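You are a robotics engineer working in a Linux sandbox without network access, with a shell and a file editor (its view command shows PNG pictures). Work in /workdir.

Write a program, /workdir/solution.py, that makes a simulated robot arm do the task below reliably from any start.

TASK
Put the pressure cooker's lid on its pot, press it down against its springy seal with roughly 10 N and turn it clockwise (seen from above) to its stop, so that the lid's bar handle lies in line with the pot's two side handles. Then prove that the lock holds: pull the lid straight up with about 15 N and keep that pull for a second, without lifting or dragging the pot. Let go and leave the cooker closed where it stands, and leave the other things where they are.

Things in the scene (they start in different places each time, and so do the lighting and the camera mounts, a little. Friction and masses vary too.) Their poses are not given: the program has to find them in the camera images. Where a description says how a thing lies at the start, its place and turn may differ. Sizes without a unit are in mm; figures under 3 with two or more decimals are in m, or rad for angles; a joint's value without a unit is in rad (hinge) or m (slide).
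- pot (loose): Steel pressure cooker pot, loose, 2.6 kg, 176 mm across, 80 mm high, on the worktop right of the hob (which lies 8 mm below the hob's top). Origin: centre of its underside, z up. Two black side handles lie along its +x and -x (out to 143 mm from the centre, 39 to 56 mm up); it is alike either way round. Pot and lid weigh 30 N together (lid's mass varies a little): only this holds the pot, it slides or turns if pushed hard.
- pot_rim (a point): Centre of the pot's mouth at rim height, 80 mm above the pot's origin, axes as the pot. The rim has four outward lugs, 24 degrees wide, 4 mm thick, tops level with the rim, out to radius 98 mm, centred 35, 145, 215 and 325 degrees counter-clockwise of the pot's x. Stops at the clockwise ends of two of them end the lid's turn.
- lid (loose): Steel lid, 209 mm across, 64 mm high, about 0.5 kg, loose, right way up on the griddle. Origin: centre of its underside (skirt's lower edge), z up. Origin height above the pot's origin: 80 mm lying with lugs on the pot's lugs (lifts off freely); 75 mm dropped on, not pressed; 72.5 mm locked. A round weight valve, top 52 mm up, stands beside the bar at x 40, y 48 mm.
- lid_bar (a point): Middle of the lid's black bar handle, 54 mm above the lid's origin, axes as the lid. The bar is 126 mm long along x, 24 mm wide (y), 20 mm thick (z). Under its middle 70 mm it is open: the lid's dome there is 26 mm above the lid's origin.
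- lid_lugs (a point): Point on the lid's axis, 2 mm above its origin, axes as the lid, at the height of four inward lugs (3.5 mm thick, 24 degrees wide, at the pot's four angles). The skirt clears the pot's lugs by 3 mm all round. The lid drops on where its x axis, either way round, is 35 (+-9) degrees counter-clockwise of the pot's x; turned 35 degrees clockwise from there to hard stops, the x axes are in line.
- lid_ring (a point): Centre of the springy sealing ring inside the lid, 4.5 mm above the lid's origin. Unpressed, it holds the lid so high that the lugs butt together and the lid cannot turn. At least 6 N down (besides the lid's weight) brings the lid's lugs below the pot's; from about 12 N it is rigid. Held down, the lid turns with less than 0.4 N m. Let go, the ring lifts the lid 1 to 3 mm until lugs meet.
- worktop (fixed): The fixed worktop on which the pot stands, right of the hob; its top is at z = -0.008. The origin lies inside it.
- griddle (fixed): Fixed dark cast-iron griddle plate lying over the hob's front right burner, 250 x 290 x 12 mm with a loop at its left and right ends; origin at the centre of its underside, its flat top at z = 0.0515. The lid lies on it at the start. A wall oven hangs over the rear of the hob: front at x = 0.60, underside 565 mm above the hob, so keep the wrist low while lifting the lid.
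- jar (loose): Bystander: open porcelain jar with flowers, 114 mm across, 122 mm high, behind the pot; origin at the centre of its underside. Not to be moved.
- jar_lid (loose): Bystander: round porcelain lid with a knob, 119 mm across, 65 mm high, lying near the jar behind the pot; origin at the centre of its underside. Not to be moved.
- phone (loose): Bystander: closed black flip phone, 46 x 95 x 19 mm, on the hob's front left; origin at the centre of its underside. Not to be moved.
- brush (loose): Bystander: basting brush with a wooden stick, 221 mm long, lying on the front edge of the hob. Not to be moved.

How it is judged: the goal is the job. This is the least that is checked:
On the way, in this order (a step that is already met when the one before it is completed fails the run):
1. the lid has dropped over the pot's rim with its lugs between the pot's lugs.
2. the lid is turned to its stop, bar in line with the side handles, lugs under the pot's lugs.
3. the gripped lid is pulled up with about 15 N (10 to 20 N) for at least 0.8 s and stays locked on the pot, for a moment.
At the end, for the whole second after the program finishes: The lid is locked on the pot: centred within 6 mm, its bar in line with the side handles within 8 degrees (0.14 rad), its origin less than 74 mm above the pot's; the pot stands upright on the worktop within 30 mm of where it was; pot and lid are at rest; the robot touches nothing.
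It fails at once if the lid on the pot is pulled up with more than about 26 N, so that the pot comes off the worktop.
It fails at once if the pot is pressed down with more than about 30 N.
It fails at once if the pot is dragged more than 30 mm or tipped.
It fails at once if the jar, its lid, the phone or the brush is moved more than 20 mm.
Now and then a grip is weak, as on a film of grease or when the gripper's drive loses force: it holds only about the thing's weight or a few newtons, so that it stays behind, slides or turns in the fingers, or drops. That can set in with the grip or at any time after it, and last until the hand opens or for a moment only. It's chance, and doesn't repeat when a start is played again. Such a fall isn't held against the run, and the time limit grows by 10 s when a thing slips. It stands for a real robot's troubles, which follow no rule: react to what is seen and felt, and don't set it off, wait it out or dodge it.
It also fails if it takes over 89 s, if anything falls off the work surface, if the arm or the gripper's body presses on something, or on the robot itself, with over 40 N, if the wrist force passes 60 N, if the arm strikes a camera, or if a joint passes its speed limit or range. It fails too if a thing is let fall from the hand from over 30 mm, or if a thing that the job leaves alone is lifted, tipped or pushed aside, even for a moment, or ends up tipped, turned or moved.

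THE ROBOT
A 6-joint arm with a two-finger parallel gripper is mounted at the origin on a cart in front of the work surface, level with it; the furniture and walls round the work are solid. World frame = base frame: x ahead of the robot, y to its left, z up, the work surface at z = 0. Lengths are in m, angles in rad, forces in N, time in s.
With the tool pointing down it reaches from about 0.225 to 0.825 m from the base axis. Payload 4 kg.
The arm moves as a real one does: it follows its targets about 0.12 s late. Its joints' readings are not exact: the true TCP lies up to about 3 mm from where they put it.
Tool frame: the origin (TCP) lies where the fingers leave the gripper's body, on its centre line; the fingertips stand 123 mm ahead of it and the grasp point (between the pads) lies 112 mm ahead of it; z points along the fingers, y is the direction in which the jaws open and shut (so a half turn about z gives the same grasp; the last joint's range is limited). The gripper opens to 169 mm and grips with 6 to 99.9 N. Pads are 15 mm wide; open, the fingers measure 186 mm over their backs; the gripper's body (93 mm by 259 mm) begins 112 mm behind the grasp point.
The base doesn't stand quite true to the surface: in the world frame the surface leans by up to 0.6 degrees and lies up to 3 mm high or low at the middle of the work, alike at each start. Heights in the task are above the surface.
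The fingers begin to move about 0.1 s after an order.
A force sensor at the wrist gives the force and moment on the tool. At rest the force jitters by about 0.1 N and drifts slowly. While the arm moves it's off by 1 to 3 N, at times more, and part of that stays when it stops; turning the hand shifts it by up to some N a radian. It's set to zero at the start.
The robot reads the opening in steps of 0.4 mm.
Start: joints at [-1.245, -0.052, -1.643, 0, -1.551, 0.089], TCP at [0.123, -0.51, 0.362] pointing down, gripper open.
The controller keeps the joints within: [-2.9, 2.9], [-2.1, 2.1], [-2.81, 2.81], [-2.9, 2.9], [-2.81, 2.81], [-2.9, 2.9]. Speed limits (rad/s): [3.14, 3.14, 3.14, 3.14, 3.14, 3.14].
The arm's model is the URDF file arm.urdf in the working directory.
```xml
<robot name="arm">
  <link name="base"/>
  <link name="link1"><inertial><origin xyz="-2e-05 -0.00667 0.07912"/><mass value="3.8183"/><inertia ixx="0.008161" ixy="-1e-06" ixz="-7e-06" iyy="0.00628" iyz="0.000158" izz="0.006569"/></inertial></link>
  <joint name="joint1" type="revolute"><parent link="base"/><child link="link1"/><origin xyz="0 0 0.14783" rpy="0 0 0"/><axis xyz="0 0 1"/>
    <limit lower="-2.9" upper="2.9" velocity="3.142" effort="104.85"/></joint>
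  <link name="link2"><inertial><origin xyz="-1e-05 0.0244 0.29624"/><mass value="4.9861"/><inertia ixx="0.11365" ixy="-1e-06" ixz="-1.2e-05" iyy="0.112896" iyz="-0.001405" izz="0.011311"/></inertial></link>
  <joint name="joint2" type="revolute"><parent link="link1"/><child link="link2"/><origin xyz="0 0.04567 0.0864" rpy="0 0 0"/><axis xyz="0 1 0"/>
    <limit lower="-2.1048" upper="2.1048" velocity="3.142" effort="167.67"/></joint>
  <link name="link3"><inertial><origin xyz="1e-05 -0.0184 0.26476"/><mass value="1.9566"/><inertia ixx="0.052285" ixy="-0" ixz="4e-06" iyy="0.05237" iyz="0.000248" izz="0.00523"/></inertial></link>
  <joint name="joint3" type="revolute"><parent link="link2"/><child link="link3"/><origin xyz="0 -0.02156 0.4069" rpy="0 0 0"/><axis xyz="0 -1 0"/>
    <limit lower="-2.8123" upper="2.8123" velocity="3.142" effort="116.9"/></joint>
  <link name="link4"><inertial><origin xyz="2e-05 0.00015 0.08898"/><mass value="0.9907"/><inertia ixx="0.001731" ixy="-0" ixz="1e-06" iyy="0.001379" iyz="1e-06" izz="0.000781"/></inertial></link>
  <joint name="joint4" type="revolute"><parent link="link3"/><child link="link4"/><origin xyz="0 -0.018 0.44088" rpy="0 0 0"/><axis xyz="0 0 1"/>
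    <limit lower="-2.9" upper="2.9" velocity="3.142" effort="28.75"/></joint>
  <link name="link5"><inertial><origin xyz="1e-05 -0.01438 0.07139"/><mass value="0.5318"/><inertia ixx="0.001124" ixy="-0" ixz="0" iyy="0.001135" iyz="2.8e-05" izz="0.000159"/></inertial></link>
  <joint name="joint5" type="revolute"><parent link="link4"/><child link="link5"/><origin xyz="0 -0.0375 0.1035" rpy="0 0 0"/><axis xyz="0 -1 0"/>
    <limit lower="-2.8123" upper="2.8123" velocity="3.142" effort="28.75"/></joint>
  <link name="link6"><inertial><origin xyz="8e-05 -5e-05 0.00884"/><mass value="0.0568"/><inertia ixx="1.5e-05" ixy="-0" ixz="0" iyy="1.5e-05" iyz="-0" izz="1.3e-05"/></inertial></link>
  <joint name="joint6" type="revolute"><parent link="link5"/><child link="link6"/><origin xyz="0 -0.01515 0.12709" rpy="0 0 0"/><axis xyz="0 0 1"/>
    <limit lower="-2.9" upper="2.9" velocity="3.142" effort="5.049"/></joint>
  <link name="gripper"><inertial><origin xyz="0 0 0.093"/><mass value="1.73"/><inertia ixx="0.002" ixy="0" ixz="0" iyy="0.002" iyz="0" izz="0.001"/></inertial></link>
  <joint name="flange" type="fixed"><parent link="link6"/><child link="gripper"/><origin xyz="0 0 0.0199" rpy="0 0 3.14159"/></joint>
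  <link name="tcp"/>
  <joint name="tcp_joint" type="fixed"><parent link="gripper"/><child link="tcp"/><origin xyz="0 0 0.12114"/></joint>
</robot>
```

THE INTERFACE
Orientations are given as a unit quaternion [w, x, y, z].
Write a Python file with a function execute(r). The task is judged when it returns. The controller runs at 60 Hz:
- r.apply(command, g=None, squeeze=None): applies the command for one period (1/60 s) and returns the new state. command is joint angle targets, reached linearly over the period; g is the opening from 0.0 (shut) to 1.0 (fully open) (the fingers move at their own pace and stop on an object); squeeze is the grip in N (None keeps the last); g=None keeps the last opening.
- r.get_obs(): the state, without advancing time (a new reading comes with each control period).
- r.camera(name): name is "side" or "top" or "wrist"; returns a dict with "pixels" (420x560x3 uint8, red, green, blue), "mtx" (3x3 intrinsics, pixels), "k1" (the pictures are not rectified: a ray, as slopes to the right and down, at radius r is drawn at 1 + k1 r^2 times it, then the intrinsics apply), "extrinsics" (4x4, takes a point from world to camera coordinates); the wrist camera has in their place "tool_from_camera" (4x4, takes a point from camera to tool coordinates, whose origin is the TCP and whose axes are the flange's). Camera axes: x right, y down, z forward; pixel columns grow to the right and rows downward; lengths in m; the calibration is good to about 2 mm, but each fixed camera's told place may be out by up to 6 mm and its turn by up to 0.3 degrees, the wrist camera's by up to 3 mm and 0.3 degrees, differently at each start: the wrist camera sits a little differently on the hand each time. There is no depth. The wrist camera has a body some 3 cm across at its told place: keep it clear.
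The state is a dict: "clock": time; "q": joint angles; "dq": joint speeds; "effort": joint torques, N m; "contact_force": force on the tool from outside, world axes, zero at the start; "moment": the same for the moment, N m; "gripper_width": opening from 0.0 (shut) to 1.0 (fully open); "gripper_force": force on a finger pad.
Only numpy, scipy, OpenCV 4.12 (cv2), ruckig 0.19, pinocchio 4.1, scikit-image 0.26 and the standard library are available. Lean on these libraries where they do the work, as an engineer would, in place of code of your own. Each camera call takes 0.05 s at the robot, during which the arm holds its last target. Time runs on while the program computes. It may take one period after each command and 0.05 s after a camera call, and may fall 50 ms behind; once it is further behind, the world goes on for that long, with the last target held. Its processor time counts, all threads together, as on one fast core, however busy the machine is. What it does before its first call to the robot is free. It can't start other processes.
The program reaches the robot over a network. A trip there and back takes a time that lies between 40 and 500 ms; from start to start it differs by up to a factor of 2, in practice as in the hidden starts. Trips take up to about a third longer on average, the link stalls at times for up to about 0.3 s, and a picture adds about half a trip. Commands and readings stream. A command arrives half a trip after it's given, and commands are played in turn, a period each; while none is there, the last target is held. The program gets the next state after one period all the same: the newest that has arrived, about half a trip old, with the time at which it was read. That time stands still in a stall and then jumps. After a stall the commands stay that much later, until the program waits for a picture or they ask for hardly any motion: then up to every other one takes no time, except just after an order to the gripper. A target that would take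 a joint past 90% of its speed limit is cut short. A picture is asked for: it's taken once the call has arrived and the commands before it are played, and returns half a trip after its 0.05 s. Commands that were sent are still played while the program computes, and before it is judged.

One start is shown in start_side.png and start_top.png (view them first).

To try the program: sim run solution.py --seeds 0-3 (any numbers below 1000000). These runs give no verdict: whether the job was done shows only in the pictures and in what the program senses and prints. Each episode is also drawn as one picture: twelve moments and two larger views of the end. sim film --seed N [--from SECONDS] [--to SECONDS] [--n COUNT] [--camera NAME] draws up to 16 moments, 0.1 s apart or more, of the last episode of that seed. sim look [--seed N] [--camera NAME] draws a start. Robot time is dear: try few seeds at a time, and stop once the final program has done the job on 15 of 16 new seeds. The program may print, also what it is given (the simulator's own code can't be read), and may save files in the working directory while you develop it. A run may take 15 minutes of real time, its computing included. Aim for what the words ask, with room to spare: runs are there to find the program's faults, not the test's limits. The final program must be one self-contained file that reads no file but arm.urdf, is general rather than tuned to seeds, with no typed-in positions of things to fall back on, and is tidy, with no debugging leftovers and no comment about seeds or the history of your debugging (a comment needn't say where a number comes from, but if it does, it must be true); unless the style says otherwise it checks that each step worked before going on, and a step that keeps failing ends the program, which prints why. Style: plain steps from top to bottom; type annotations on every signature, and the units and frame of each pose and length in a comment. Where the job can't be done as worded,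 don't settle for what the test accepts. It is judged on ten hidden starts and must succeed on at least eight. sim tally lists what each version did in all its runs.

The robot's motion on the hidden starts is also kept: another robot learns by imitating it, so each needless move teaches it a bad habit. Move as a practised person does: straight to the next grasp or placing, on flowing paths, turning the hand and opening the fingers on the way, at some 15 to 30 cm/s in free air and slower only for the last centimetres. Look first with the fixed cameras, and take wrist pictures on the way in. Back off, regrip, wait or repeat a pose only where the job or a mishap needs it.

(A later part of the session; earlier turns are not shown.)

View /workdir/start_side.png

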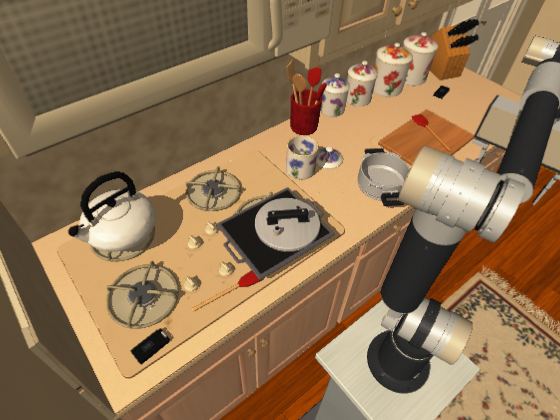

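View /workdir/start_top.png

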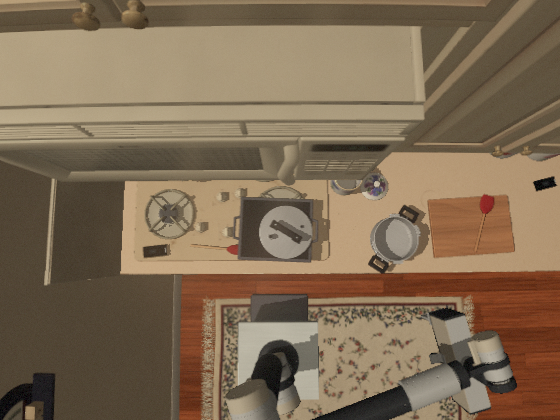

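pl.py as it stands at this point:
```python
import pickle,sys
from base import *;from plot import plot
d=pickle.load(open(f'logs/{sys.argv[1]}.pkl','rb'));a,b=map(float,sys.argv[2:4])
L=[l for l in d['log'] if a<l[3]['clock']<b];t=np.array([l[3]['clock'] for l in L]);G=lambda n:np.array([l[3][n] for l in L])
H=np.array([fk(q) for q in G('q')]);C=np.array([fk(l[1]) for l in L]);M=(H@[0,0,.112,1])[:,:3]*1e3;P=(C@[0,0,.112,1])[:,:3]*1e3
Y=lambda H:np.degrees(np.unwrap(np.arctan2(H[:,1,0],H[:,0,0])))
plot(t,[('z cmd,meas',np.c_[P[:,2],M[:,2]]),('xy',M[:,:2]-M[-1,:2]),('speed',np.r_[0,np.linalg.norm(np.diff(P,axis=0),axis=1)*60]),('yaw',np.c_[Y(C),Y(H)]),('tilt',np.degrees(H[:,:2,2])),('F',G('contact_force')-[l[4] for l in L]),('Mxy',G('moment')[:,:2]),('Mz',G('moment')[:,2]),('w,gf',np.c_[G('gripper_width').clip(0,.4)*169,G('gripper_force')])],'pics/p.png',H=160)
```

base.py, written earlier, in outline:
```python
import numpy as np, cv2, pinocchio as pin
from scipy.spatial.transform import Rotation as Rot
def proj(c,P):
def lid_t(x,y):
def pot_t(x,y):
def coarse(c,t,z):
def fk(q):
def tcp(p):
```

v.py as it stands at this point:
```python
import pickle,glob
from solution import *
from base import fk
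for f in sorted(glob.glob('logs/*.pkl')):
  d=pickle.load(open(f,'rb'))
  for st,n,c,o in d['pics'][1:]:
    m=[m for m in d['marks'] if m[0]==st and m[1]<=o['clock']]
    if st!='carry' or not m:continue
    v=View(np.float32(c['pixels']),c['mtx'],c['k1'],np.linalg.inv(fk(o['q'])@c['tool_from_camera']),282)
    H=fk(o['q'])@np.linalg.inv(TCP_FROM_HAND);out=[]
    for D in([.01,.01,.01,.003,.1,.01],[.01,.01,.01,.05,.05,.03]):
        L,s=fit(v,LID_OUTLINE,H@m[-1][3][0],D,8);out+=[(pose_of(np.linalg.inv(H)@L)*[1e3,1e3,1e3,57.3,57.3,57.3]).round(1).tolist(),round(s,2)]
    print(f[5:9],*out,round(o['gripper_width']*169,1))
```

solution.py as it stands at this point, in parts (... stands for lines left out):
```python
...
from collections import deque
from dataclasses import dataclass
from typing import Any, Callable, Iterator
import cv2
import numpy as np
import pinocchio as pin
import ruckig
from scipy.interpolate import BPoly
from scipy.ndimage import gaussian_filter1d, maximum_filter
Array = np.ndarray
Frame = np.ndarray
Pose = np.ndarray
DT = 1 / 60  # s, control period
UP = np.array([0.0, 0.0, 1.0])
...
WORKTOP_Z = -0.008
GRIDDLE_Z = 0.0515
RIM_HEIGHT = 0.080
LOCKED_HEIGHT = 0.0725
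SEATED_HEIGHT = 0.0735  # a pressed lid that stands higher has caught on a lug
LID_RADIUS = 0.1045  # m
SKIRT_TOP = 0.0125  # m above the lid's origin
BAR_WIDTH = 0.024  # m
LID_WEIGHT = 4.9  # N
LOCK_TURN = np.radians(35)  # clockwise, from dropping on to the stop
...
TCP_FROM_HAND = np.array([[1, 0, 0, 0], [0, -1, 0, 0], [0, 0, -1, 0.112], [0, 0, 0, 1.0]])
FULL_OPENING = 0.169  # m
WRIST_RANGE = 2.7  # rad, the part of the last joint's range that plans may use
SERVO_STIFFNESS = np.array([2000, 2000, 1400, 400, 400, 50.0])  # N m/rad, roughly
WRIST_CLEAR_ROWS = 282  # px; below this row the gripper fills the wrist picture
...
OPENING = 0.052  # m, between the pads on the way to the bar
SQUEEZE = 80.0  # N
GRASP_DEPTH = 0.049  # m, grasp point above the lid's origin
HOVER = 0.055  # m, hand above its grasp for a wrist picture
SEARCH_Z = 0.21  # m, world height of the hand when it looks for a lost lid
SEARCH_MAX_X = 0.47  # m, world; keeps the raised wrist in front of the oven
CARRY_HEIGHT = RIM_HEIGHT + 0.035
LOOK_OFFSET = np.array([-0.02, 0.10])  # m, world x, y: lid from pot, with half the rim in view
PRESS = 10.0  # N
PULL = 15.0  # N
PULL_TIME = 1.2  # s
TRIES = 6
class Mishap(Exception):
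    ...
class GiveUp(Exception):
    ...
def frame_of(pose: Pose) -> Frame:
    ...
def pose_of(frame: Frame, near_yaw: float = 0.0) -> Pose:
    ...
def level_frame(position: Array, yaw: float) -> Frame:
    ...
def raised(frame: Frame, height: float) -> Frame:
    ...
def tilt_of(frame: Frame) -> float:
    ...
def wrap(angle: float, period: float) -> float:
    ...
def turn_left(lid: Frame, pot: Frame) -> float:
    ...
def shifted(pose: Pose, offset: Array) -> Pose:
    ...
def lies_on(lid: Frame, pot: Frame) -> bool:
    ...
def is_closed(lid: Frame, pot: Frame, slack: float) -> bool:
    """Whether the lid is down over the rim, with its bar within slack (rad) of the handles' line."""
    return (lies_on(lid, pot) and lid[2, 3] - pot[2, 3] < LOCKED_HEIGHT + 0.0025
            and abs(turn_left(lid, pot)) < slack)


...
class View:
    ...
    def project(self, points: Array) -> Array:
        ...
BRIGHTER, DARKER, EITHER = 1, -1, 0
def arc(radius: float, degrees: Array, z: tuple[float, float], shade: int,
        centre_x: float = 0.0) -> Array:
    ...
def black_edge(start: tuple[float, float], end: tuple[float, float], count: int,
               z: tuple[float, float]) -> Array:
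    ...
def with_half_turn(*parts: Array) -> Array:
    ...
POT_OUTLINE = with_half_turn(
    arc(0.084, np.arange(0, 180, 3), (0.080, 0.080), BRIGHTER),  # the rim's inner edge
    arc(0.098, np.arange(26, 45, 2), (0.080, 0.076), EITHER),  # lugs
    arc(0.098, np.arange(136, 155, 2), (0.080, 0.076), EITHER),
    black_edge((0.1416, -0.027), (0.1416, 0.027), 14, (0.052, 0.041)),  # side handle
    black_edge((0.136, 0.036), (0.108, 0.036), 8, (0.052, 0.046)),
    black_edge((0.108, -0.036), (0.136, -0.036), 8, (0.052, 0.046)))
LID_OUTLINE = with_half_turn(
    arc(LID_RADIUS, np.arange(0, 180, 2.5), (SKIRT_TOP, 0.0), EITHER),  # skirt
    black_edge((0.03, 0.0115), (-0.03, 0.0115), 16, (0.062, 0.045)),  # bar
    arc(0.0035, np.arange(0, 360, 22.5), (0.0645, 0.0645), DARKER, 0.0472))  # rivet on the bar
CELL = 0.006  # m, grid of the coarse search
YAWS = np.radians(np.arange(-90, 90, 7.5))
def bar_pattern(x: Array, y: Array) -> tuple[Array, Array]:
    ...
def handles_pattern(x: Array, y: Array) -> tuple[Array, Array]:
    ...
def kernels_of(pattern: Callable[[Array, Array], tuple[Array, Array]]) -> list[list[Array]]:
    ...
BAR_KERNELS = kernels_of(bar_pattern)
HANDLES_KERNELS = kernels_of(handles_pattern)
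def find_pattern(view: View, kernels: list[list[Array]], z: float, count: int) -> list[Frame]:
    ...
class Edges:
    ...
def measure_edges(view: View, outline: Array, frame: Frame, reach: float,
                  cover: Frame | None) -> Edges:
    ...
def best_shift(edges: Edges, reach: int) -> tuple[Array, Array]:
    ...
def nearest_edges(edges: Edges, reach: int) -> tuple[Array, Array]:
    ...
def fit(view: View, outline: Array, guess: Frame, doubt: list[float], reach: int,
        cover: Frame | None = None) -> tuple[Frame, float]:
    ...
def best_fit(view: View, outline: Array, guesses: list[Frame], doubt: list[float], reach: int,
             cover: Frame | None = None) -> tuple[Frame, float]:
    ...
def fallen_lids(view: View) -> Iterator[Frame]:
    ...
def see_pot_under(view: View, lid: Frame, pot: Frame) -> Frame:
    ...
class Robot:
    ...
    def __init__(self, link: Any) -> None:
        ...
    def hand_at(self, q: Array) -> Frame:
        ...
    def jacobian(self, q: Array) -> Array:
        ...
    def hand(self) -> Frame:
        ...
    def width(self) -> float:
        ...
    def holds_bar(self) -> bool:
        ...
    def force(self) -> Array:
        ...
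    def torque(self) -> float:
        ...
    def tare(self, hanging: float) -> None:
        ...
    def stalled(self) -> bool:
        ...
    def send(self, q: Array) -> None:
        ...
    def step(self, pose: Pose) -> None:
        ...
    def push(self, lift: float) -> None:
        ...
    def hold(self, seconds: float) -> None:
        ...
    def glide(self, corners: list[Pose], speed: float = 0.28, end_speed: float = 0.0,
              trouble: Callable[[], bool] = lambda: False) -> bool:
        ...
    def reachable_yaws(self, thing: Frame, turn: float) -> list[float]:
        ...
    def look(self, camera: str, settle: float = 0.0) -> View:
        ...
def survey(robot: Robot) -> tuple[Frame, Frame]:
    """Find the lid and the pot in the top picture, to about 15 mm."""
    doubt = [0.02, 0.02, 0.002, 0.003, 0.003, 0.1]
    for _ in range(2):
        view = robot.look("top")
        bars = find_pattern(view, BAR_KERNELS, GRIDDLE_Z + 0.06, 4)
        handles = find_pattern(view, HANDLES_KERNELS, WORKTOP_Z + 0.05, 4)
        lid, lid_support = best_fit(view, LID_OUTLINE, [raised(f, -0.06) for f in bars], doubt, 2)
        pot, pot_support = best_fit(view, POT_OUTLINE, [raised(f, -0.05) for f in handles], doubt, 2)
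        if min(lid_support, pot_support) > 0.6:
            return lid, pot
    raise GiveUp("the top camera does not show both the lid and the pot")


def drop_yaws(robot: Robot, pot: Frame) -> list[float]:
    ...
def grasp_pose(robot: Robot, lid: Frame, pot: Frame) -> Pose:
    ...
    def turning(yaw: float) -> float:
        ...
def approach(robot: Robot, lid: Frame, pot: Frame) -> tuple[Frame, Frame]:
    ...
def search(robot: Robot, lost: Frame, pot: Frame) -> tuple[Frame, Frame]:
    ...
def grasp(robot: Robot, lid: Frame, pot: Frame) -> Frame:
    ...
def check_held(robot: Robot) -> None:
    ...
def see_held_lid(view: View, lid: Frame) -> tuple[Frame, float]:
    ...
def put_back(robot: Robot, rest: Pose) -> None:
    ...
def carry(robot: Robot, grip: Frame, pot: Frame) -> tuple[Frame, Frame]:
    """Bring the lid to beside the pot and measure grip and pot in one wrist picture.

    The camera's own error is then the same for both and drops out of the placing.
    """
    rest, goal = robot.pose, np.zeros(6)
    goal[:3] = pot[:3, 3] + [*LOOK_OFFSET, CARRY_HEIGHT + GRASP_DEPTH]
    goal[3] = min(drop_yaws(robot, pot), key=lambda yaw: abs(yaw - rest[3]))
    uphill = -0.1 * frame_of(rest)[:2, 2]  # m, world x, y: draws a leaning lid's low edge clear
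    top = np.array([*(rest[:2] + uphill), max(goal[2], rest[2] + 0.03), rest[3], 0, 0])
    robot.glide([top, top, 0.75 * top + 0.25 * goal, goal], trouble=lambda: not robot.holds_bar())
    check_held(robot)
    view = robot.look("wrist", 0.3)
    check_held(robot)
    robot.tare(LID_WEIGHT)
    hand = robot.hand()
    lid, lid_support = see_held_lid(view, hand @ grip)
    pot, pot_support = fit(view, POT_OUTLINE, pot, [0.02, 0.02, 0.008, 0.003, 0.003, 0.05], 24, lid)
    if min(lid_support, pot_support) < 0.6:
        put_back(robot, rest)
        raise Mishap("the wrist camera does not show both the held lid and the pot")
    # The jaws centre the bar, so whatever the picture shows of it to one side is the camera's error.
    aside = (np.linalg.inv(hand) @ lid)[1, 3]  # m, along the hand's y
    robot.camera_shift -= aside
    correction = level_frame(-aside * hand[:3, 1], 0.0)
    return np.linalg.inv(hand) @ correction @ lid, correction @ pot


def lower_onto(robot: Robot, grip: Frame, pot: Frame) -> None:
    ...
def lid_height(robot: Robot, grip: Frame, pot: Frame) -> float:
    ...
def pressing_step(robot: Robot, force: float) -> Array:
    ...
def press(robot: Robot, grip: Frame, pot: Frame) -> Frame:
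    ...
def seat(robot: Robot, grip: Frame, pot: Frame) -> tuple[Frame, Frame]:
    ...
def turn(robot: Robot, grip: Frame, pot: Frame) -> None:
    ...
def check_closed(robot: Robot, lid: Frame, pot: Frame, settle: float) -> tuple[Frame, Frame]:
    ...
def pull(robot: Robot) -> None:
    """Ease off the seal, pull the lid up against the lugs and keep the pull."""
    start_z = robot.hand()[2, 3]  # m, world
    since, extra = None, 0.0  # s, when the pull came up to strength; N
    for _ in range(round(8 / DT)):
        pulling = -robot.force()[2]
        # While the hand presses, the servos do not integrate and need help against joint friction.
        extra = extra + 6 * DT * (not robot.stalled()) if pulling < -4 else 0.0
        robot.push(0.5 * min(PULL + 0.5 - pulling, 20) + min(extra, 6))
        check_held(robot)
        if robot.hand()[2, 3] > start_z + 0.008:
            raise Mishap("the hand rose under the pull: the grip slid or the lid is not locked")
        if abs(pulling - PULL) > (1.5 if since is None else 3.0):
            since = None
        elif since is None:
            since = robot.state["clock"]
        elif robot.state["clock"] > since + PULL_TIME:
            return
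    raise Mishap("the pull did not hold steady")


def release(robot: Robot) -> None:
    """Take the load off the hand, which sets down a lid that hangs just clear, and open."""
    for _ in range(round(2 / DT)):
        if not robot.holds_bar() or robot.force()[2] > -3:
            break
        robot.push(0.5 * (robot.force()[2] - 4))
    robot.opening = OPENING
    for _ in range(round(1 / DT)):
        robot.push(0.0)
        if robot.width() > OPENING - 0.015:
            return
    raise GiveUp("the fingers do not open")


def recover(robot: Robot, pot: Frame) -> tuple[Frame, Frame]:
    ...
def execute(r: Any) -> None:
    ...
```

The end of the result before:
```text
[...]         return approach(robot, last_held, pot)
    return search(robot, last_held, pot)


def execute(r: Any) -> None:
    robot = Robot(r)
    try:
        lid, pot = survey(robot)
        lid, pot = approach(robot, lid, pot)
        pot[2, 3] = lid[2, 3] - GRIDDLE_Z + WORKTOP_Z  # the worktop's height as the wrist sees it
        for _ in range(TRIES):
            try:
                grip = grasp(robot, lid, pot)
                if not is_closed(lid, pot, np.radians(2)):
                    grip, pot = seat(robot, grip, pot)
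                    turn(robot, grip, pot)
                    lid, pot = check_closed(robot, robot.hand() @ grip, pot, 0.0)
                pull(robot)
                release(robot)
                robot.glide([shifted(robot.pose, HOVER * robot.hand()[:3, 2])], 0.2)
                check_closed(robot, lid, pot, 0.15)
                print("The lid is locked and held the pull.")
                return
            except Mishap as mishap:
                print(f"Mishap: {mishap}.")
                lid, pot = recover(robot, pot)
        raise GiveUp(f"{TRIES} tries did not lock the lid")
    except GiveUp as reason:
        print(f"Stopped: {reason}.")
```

```bash
cd /workdir; python3 - <<'E'
s=open('solution.py').read()
for a,b in [("    for _ in range(round(1 / DT)):\n        robot.push(0.0)","    for _ in range(round(2 / DT)):\n        robot.push(0.0)"),
("    # The jaws centre the bar, so whatever the picture shows of it to one side is the camera's error.","    # The jaws centre the bar: if the picture shows it to one side, that is the camera's error."),
("        lid, lid_support = best_fit(view, LID_OUTLINE, [raised(f, -0.06) for f in bars], doubt, 2)\n        pot, pot_support = best_fit(view, POT_OUTLINE, [raised(f, -0.05) for f in handles], doubt, 2)\n",
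 "        lids, pots = [raised(f, -0.06) for f in bars], [raised(f, -0.05) for f in handles]\n        lid, lid_support = best_fit(view, LID_OUTLINE, lids, doubt, 2)\n        pot, pot_support = best_fit(view, POT_OUTLINE, pots, doubt, 2)\n"),
("Whether the lid is down over the rim, with its bar within slack (rad) of the handles' line.","Whether the lid is down over the rim, its bar within slack (rad) of the handles' line.")]:
    assert s.count(a)==1,a
    s=s.replace(a,b)
open('solution.py','w').write(s)
E
(cat dev.py; cat <<'E'
ap=Link.apply
def apply(s,q,g=None,sq=None):
    st=s.st
    if 'n' not in st and s.stage=='pull' and s.robot.force()[2]<3:st.update(n=0,Q=[s.log[-1][1]]*18,o=s.log[-1][3]);print('   INJECT stall')
    if 'n' in st and s.stage=='pull':
        st['n']+=1;st['Q'].append(q);o=ap(s,st['Q'].pop(0),g,sq)
        return st['o'] if st['n']<=18 else o
    return ap(s,q,g,sq)
Link.apply=apply
E
) > f1.py
(cat dev.py; cat <<'E'
def FAULT(s,q,g,sq):
    now=s.robot.state['clock']
    if s.stage=='pull' and s.n['pull']==1 and 2.0<now-s.t0<2.12:return g,6
    return g,sq
E
) > f2.py
sim run f1.py --seeds 16 >o1 & sim run f2.py --seeds 17 >o2; wait; cat o1 o2
```

```text
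seed 16: ran (24.04 s, 0.42 s of it while the program computed)
  peaks (forces smoothed over 0.04 s; joint_speed as a share of its limit): {'wrist_N': 27.75, 'joint_speed': 0.46}
  printed:
      0.0 survey
      0.1 approach
          lid [ 4.895e+02  1.850e+01  4.740e+01 -5.350e+01  3.000e-01  2.000e-01] sup 0.96 3
      3.7 grasp Fz -1.9..3.2 end 0.2 lat 5.0
      5.2 carry
          grip [ -0.8   0.  -49.5  -0.3   0.    0.6] sup [0.85, 0.79, 0.85, 0.84, 0.73, 0.85, 0.96] 1.0
      7.8 lower_onto Fz -6.4..-3.2 end -4.8 lat 6.3
      9.0 press Fz -5.7..8.8 end 8.8 lat 3.1 h 70.6
     10.6 turn Fz 8.5..11.2 end 10.4 lat 3.3 Mz med 0.26 end 0.39 left 0.7 h 69.9
     12.7 check_closed
          rel [ 1.7 -0.4 70.9] left 0.9 pot moved [ 0.6  1.1  0.  -0.5] [0.84, 0.84, 0.89, 0.39, 0.36, 0.14, 0.07]
       INJECT stall
     12.8 pull Fz -28.3..10.7 end -15.8 lat 4.1 in10-20 5.1s
     20.3 release Fz -15.9..0.4 end -0.6 lat 2.2
     22.3 check_closed
          rel [ 2.1 -0.7 71.8] left 1.2 pot moved [ 0.9 -0.8  0.   0.4] [0.92, 0.91, 0.96, 0.43, 0.43, 0.14, 0.11]
    The lid is locked and held the pull.
    log 4830
seed 16 drawn, picture: /workdir/pics/film_36_16.png
1 run
seed 17: ran (19.54 s, 0.51 s of it while the program computed)
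  peaks (forces smoothed over 0.04 s; joint_speed as a share of its limit): {'wrist_N': 16.47, 'joint_speed': 0.53}
  printed:
      0.0 survey
      0.1 approach
          lid [ 5.141e+02 -3.970e+01  4.800e+01 -6.390e+01  4.000e-01  3.000e-01] sup 0.97 3
      3.6 grasp Fz -1.4..5.1 end 1.0 lat 6.0
      5.1 carry
          grip [  0.3   0.  -49.9  -0.   -0.1  -0.5] sup [0.86, 0.86, 0.86, 0.85, 0.84, 0.62, 0.99] 1.3
      7.6 lower_onto Fz -8.7..-3.6 end -4.5 lat 6.4
      8.9 press Fz -5.3..8.8 end 8.8 lat 1.4 h 70.8
     10.4 turn Fz 8.7..10.8 end 10.1 lat 1.8 Mz med 0.18 end 0.28 left 1.3 h 70.1
     12.1 check_closed
          rel [ 1.3  0.9 70.1] left 1.4 pot moved [ 0.4 -0.2  0.  -0.8] [0.91, 0.91, 1.0, 0.38, 0.29, 0.07, 0.11]
     12.3 pull Fz -16.2..10.7 end -16.1 lat 4.1 in10-20 2.2s
     15.9 release Fz -16.1..0.9 end 0.4 lat 1.6
     17.8 check_closed
          rel [ 1.1  0.7 71.9] left 1.2 pot moved [0.8 0.  0.  0.5] [0.94, 0.94, 1.0, 1.0, 0.14, 0.14, 0.14]
    The lid is locked and held the pull.
    log 0085
seed 17 drawn, picture: /workdir/pics/film_37_17.png
1 run
```

```bash
cd /workdir; python3 pl.py 4830 12.5 20.5; cat > v.py <<'E'
import pickle,glob
from base import *
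for f in sorted(glob.glob('logs/*.pkl')):
    L=pickle.load(open(f,'rb'))['log'];t=np.array([l[3]['clock'] for l in L]);same=np.r_[0,np.diff(t)==0];run=0;st=[]
    for s in same:
        if s:run+=1
        else:
            if run>2:st.append(run)
            run=0
    P=[l for l in L if l[0]=='pull'][:200]
    if not P:continue
    F=np.array([l[3]['contact_force'][2]-l[4][2] for l in P]);lead=np.array([(fk(l[1])-fk(l[3]['q']))[2,3] for l in P])*1e3
    print(f[5:9],'stalls',st,'maxlead',lead.max().round(1),'F',F[:80:4].round().astype(int).tolist())
E
python3 v.py
```

View /workdir/pics/p.png

```text
0085 stalls [7] maxlead 5.0 F [10, 10, 11, 10, 9, 8, 7, 6, 6, 2, -1, -4, -5, -5, -6, -7, -9, -10, -10, -11]
0324 stalls [] maxlead 5.2 F [11, 11, 11, 10, 9, 9, 8, 7, 6, 5, 3, -1, -4, -5, -6, -7, -8, -9, -10, -12]
1707 stalls [] maxlead 5.4 F [11, 11, 10, 9, 8, 7, 4, 2, -2, -3, -3, -4, -5, -7, -8, -9, -10, -10, -11, -12]
2520 stalls [] maxlead 5.3 F [10, 10, 9, 8, 7, 7, 6, 4, 0, -3, -4, -4, -5, -6, -8, -9, -10, -10, -11, -11]
4318 stalls [14] maxlead 5.3 F [10, 10, 10, 10, 9, 8, 8, 7, 7, 4, 2, -3, -5, -6, -7, -7, -8, -9, -10, -11]
4648 stalls [4, 4] maxlead 5.6 F [11, 11, 10, 9, 8, 7, 6, 4, 2, -2, -4, -4, -5, -5, -7, -9, -9, -10, -11, -11]
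4830 stalls [] maxlead 5.3 F [11, 11, 11, 10, 9, 8, 7, 7, 6, 4, 1, -3, -5, -8, -10, -13, -17, -20, -21, -23]
5030 stalls [14, 5] maxlead 5.3 F [10, 10, 10, 10, 8, 7, 7, 6, 5, 5, 3, 0, -4, -6, -7, -7, -8, -9, -10, -11]
5261 stalls [] maxlead 5.0 F [11, 11, 12, 10, 10, 9, 8, 7, 7, 5, 3, -1, -5, -7, -8, -8, -8, -9, -10, -11]
5930 stalls [] maxlead 5.5 F [10, 10, 10, 9, 8, 8, 7, 7, 5, 4, 0, -3, -4, -5, -5, -7, -8, -9, -10, -11]
6558 stalls [12] maxlead 5.5 F [11, 11, 11, 9, 8, 7, 7, 6, 4, 0, -4, -5, -5, -6, -7, -8, -9, -10, -11, -11]
6870 stalls [16] maxlead 5.0 F [11, 11, 11, 10, 9, 8, 8, 7, 6, 6, 4, 0, -5, -6, -7, -7, -7, -8, -10, -11]
6898 stalls [9] maxlead 5.0 F [10, 11, 11, 10, 9, 8, 7, 6, 4, -1, -3, -5, -5, -5, -5, -5, -6, -5, -5, -5]
8498 stalls [] maxlead 5.0 F [11, 11, 11, 9, 9, 8, 7, 6, 4, 1, -2, -4, -4, -5, -6, -8, -9, -10, -11, -11]
9527 stalls [] maxlead 5.9 F [10, 10, 10, 9, 8, 7, 7, 7, 6, 5, 5, 5, 3, -1, -5, -6, -6, -6, -8, -9]
9861 stalls [] maxlead 5.1 F [10, 10, 10, 9, 9, 8, 7, 7, 6, 5, 4, 2, -2, -4, -5, -6, -6, -8, -9, -10]
```

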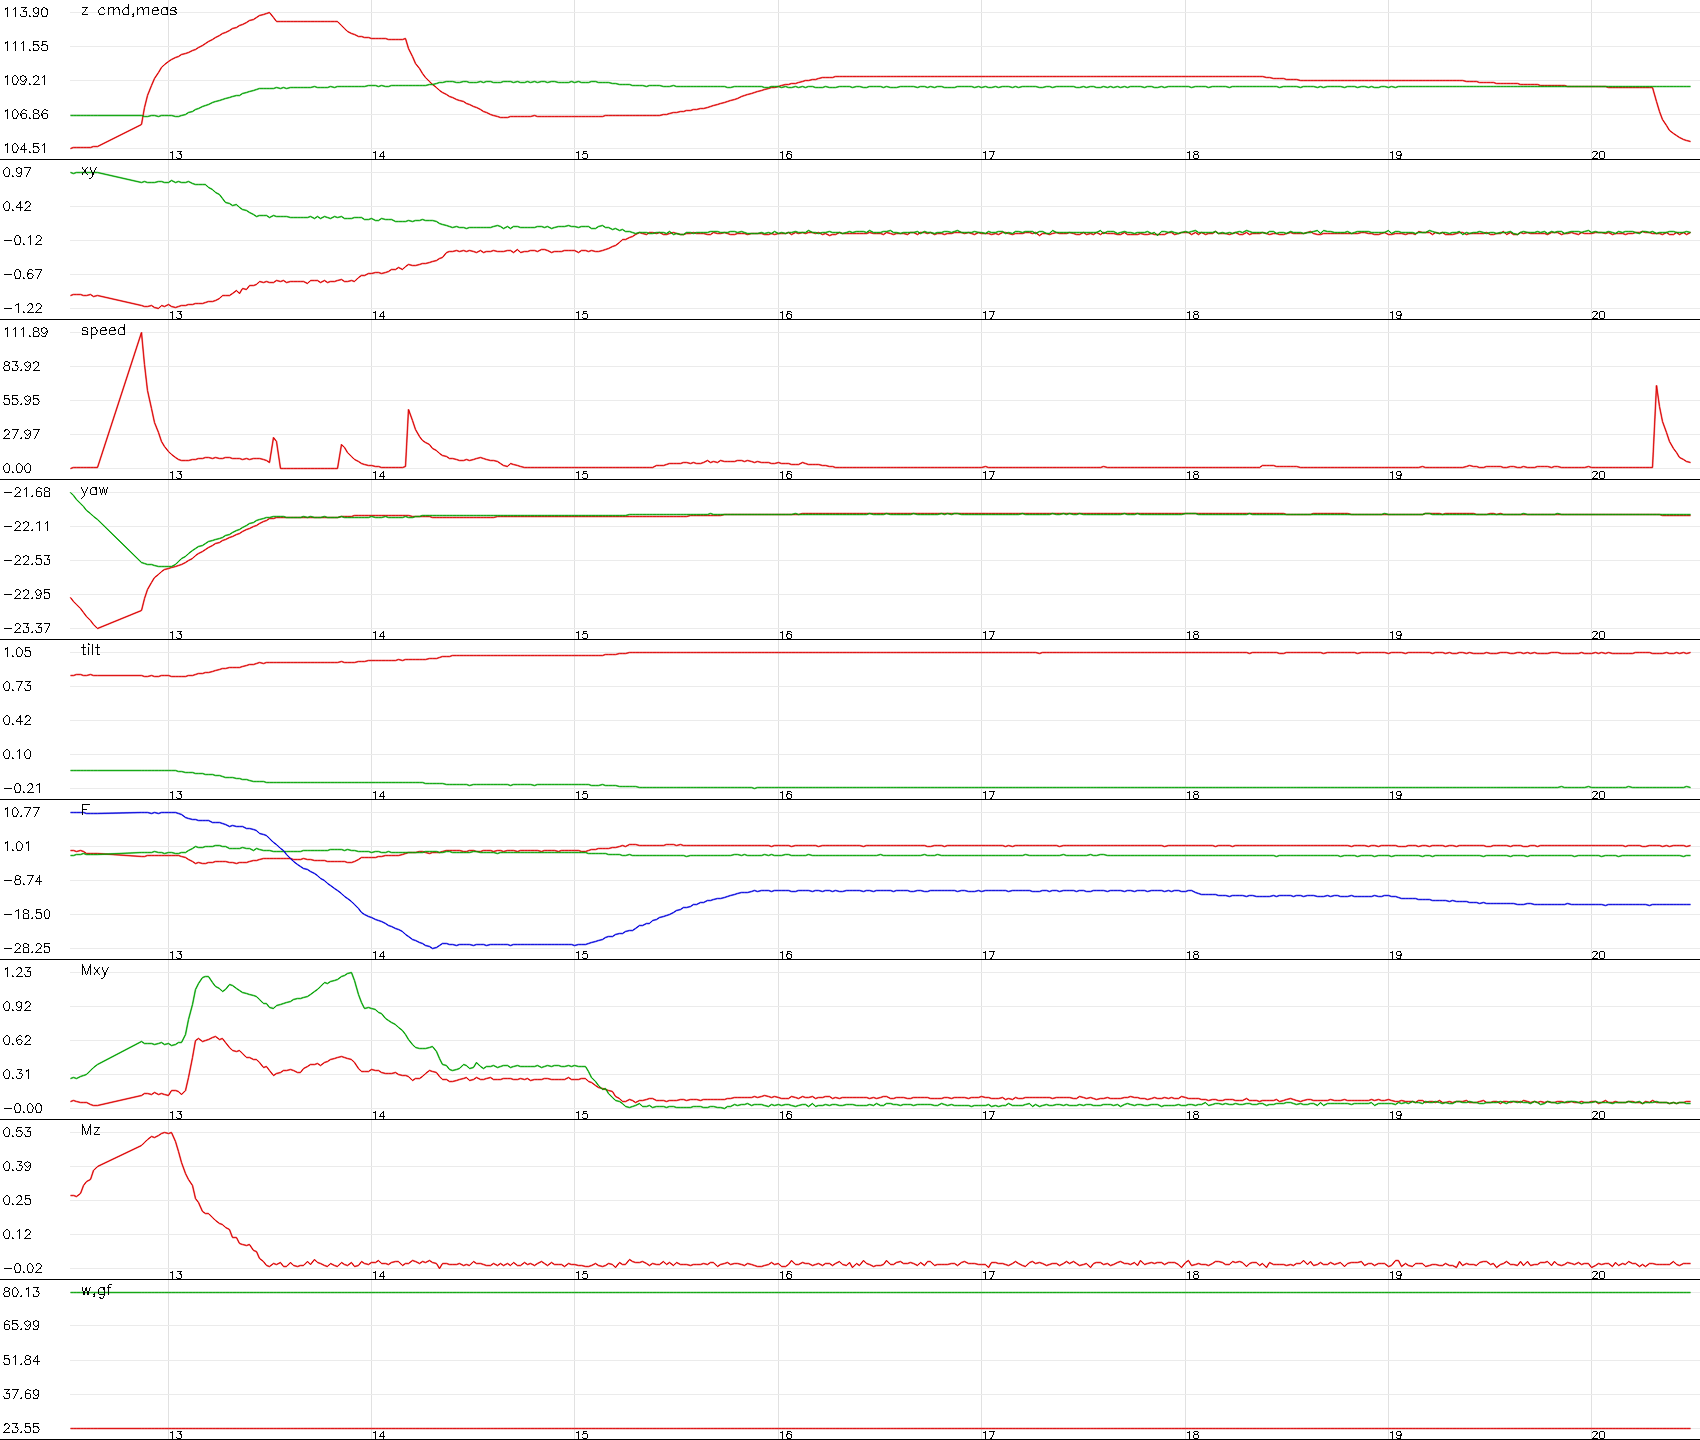

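```bash
cd /workdir; python3 - <<'E'
s=open('solution.py').read()
i=s.index("    since, extra = None, 0.0");j=s.index("        check_held(robot)\n        if robot.hand()[2, 3] > start_z")
s=s[:i]+'''    since = None  # s, when the pull came up to strength
    easing = 8.0  # N
    for _ in range(round(8 / DT)):
        pulling = -robot.force()[2]
        if robot.stalled():
            robot.push(0.0)
        elif pulling < -3.5:
            # While the hand presses, the servos do not integrate: ramp up against joint friction.
            easing = min(easing + 5 * DT, 16.0)
            robot.push(easing)
        else:
            robot.push(0.5 * min(PULL + 0.5 - pulling, 11.0))
'''+s[j:]
open('solution.py','w').write(s)
E
sed 's/force()\[2\]<3:/force()[2]<7.5:/' f1.py > f2.py
sim run f1.py --seeds 16 >o1 & sim run f2.py --seeds 18 >o2; wait; cat o1 o2 | grep -v -e lid\ \\[ -e survey
```

```text
seed 16: ran (20.89 s, 0.52 s of it while the program computed)
  peaks (forces smoothed over 0.04 s; joint_speed as a share of its limit): {'wrist_N': 19.98, 'joint_speed': 0.46}
  printed:
      0.1 approach
      3.7 grasp Fz -1.9..3.2 end 0.2 lat 5.0
      5.2 carry
          grip [ -0.8   0.  -49.5  -0.3   0.    0.6] sup [0.85, 0.79, 0.85, 0.84, 0.73, 0.85, 0.96] 1.0
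      7.8 lower_onto Fz -6.6..-3.0 end -4.5 lat 6.4
      9.0 press Fz -5.7..9.1 end 9.1 lat 3.1 h 70.6
     10.6 turn Fz 8.4..11.2 end 10.4 lat 3.4 Mz med 0.26 end 0.37 left 0.8 h 69.9
     12.7 check_closed
          rel [ 1.7 -0.2 70.9] left 0.8 pot moved [ 0.5  1.   0.  -0.4] [0.89, 0.88, 0.93, 0.25, 0.14, 0.07, 0.11]
       INJECT stall
     12.9 pull Fz -19.9..10.7 end -15.8 lat 3.9 in10-20 3.5s
     17.6 release Fz -15.9..0.7 end -1.2 lat 2.3
     19.1 check_closed
          rel [ 2.1 -0.6 71.7] left 1.2 pot moved [ 0.4 -0.4  0.   0.3] [0.94, 0.94, 1.0, 0.25, 0.1, 0.11, 0.07]
    The lid is locked and held the pull.
    log 4830
seed 16 drawn, picture: /workdir/pics/film_39_16.png
1 run
seed 18: ran (21.73 s, 0.52 s of it while the program computed)
  peaks (forces smoothed over 0.04 s; joint_speed as a share of its limit): {'wrist_N': 21.27, 'joint_speed': 0.47}
  printed:
      0.2 approach
      3.9 grasp Fz -2.4..3.9 end -0.1 lat 8.9
      5.4 carry
          grip [ -0.4   0.  -57.2  -0.2  -0.    0.7] sup [0.83, 0.43, 0.83, 0.83, 0.82, 0.83, 0.98] 2.0
      8.0 lower_onto Fz -7.6..-3.1 end -4.5 lat 5.3
      9.3 press Fz -5.9..8.9 end 8.9 lat 3.0 h 71.4
     10.8 turn Fz 9.0..11.2 end 9.7 lat 3.0 Mz med 0.26 end 0.33 left 0.9 h 71.0
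     12.8 check_closed
          rel [ 2.1 -0.8 70.9] left 0.8 pot moved [ 0.9  0.8  0.  -0.3] [0.9, 0.9, 0.96, 0.43, 0.14, 0.18, 0.11]
       INJECT stall
     13.0 pull Fz -21.8..10.5 end -13.3 lat 4.8 in10-20 1.9s
     18.3 release Fz -13.3..0.3 end -0.9 lat 3.0
     19.9 check_closed
          rel [ 2.3 -0.9 72.7] left 0.6 pot moved [ 0.5 -0.4  0.   0.3] [0.96, 0.97, 1.0, 0.36, 0.18, 0.14, 0.14]
    The lid is locked and held the pull.
    log 2367
seed 18 drawn, picture: /workdir/pics/film_38_18.png
1 run
```

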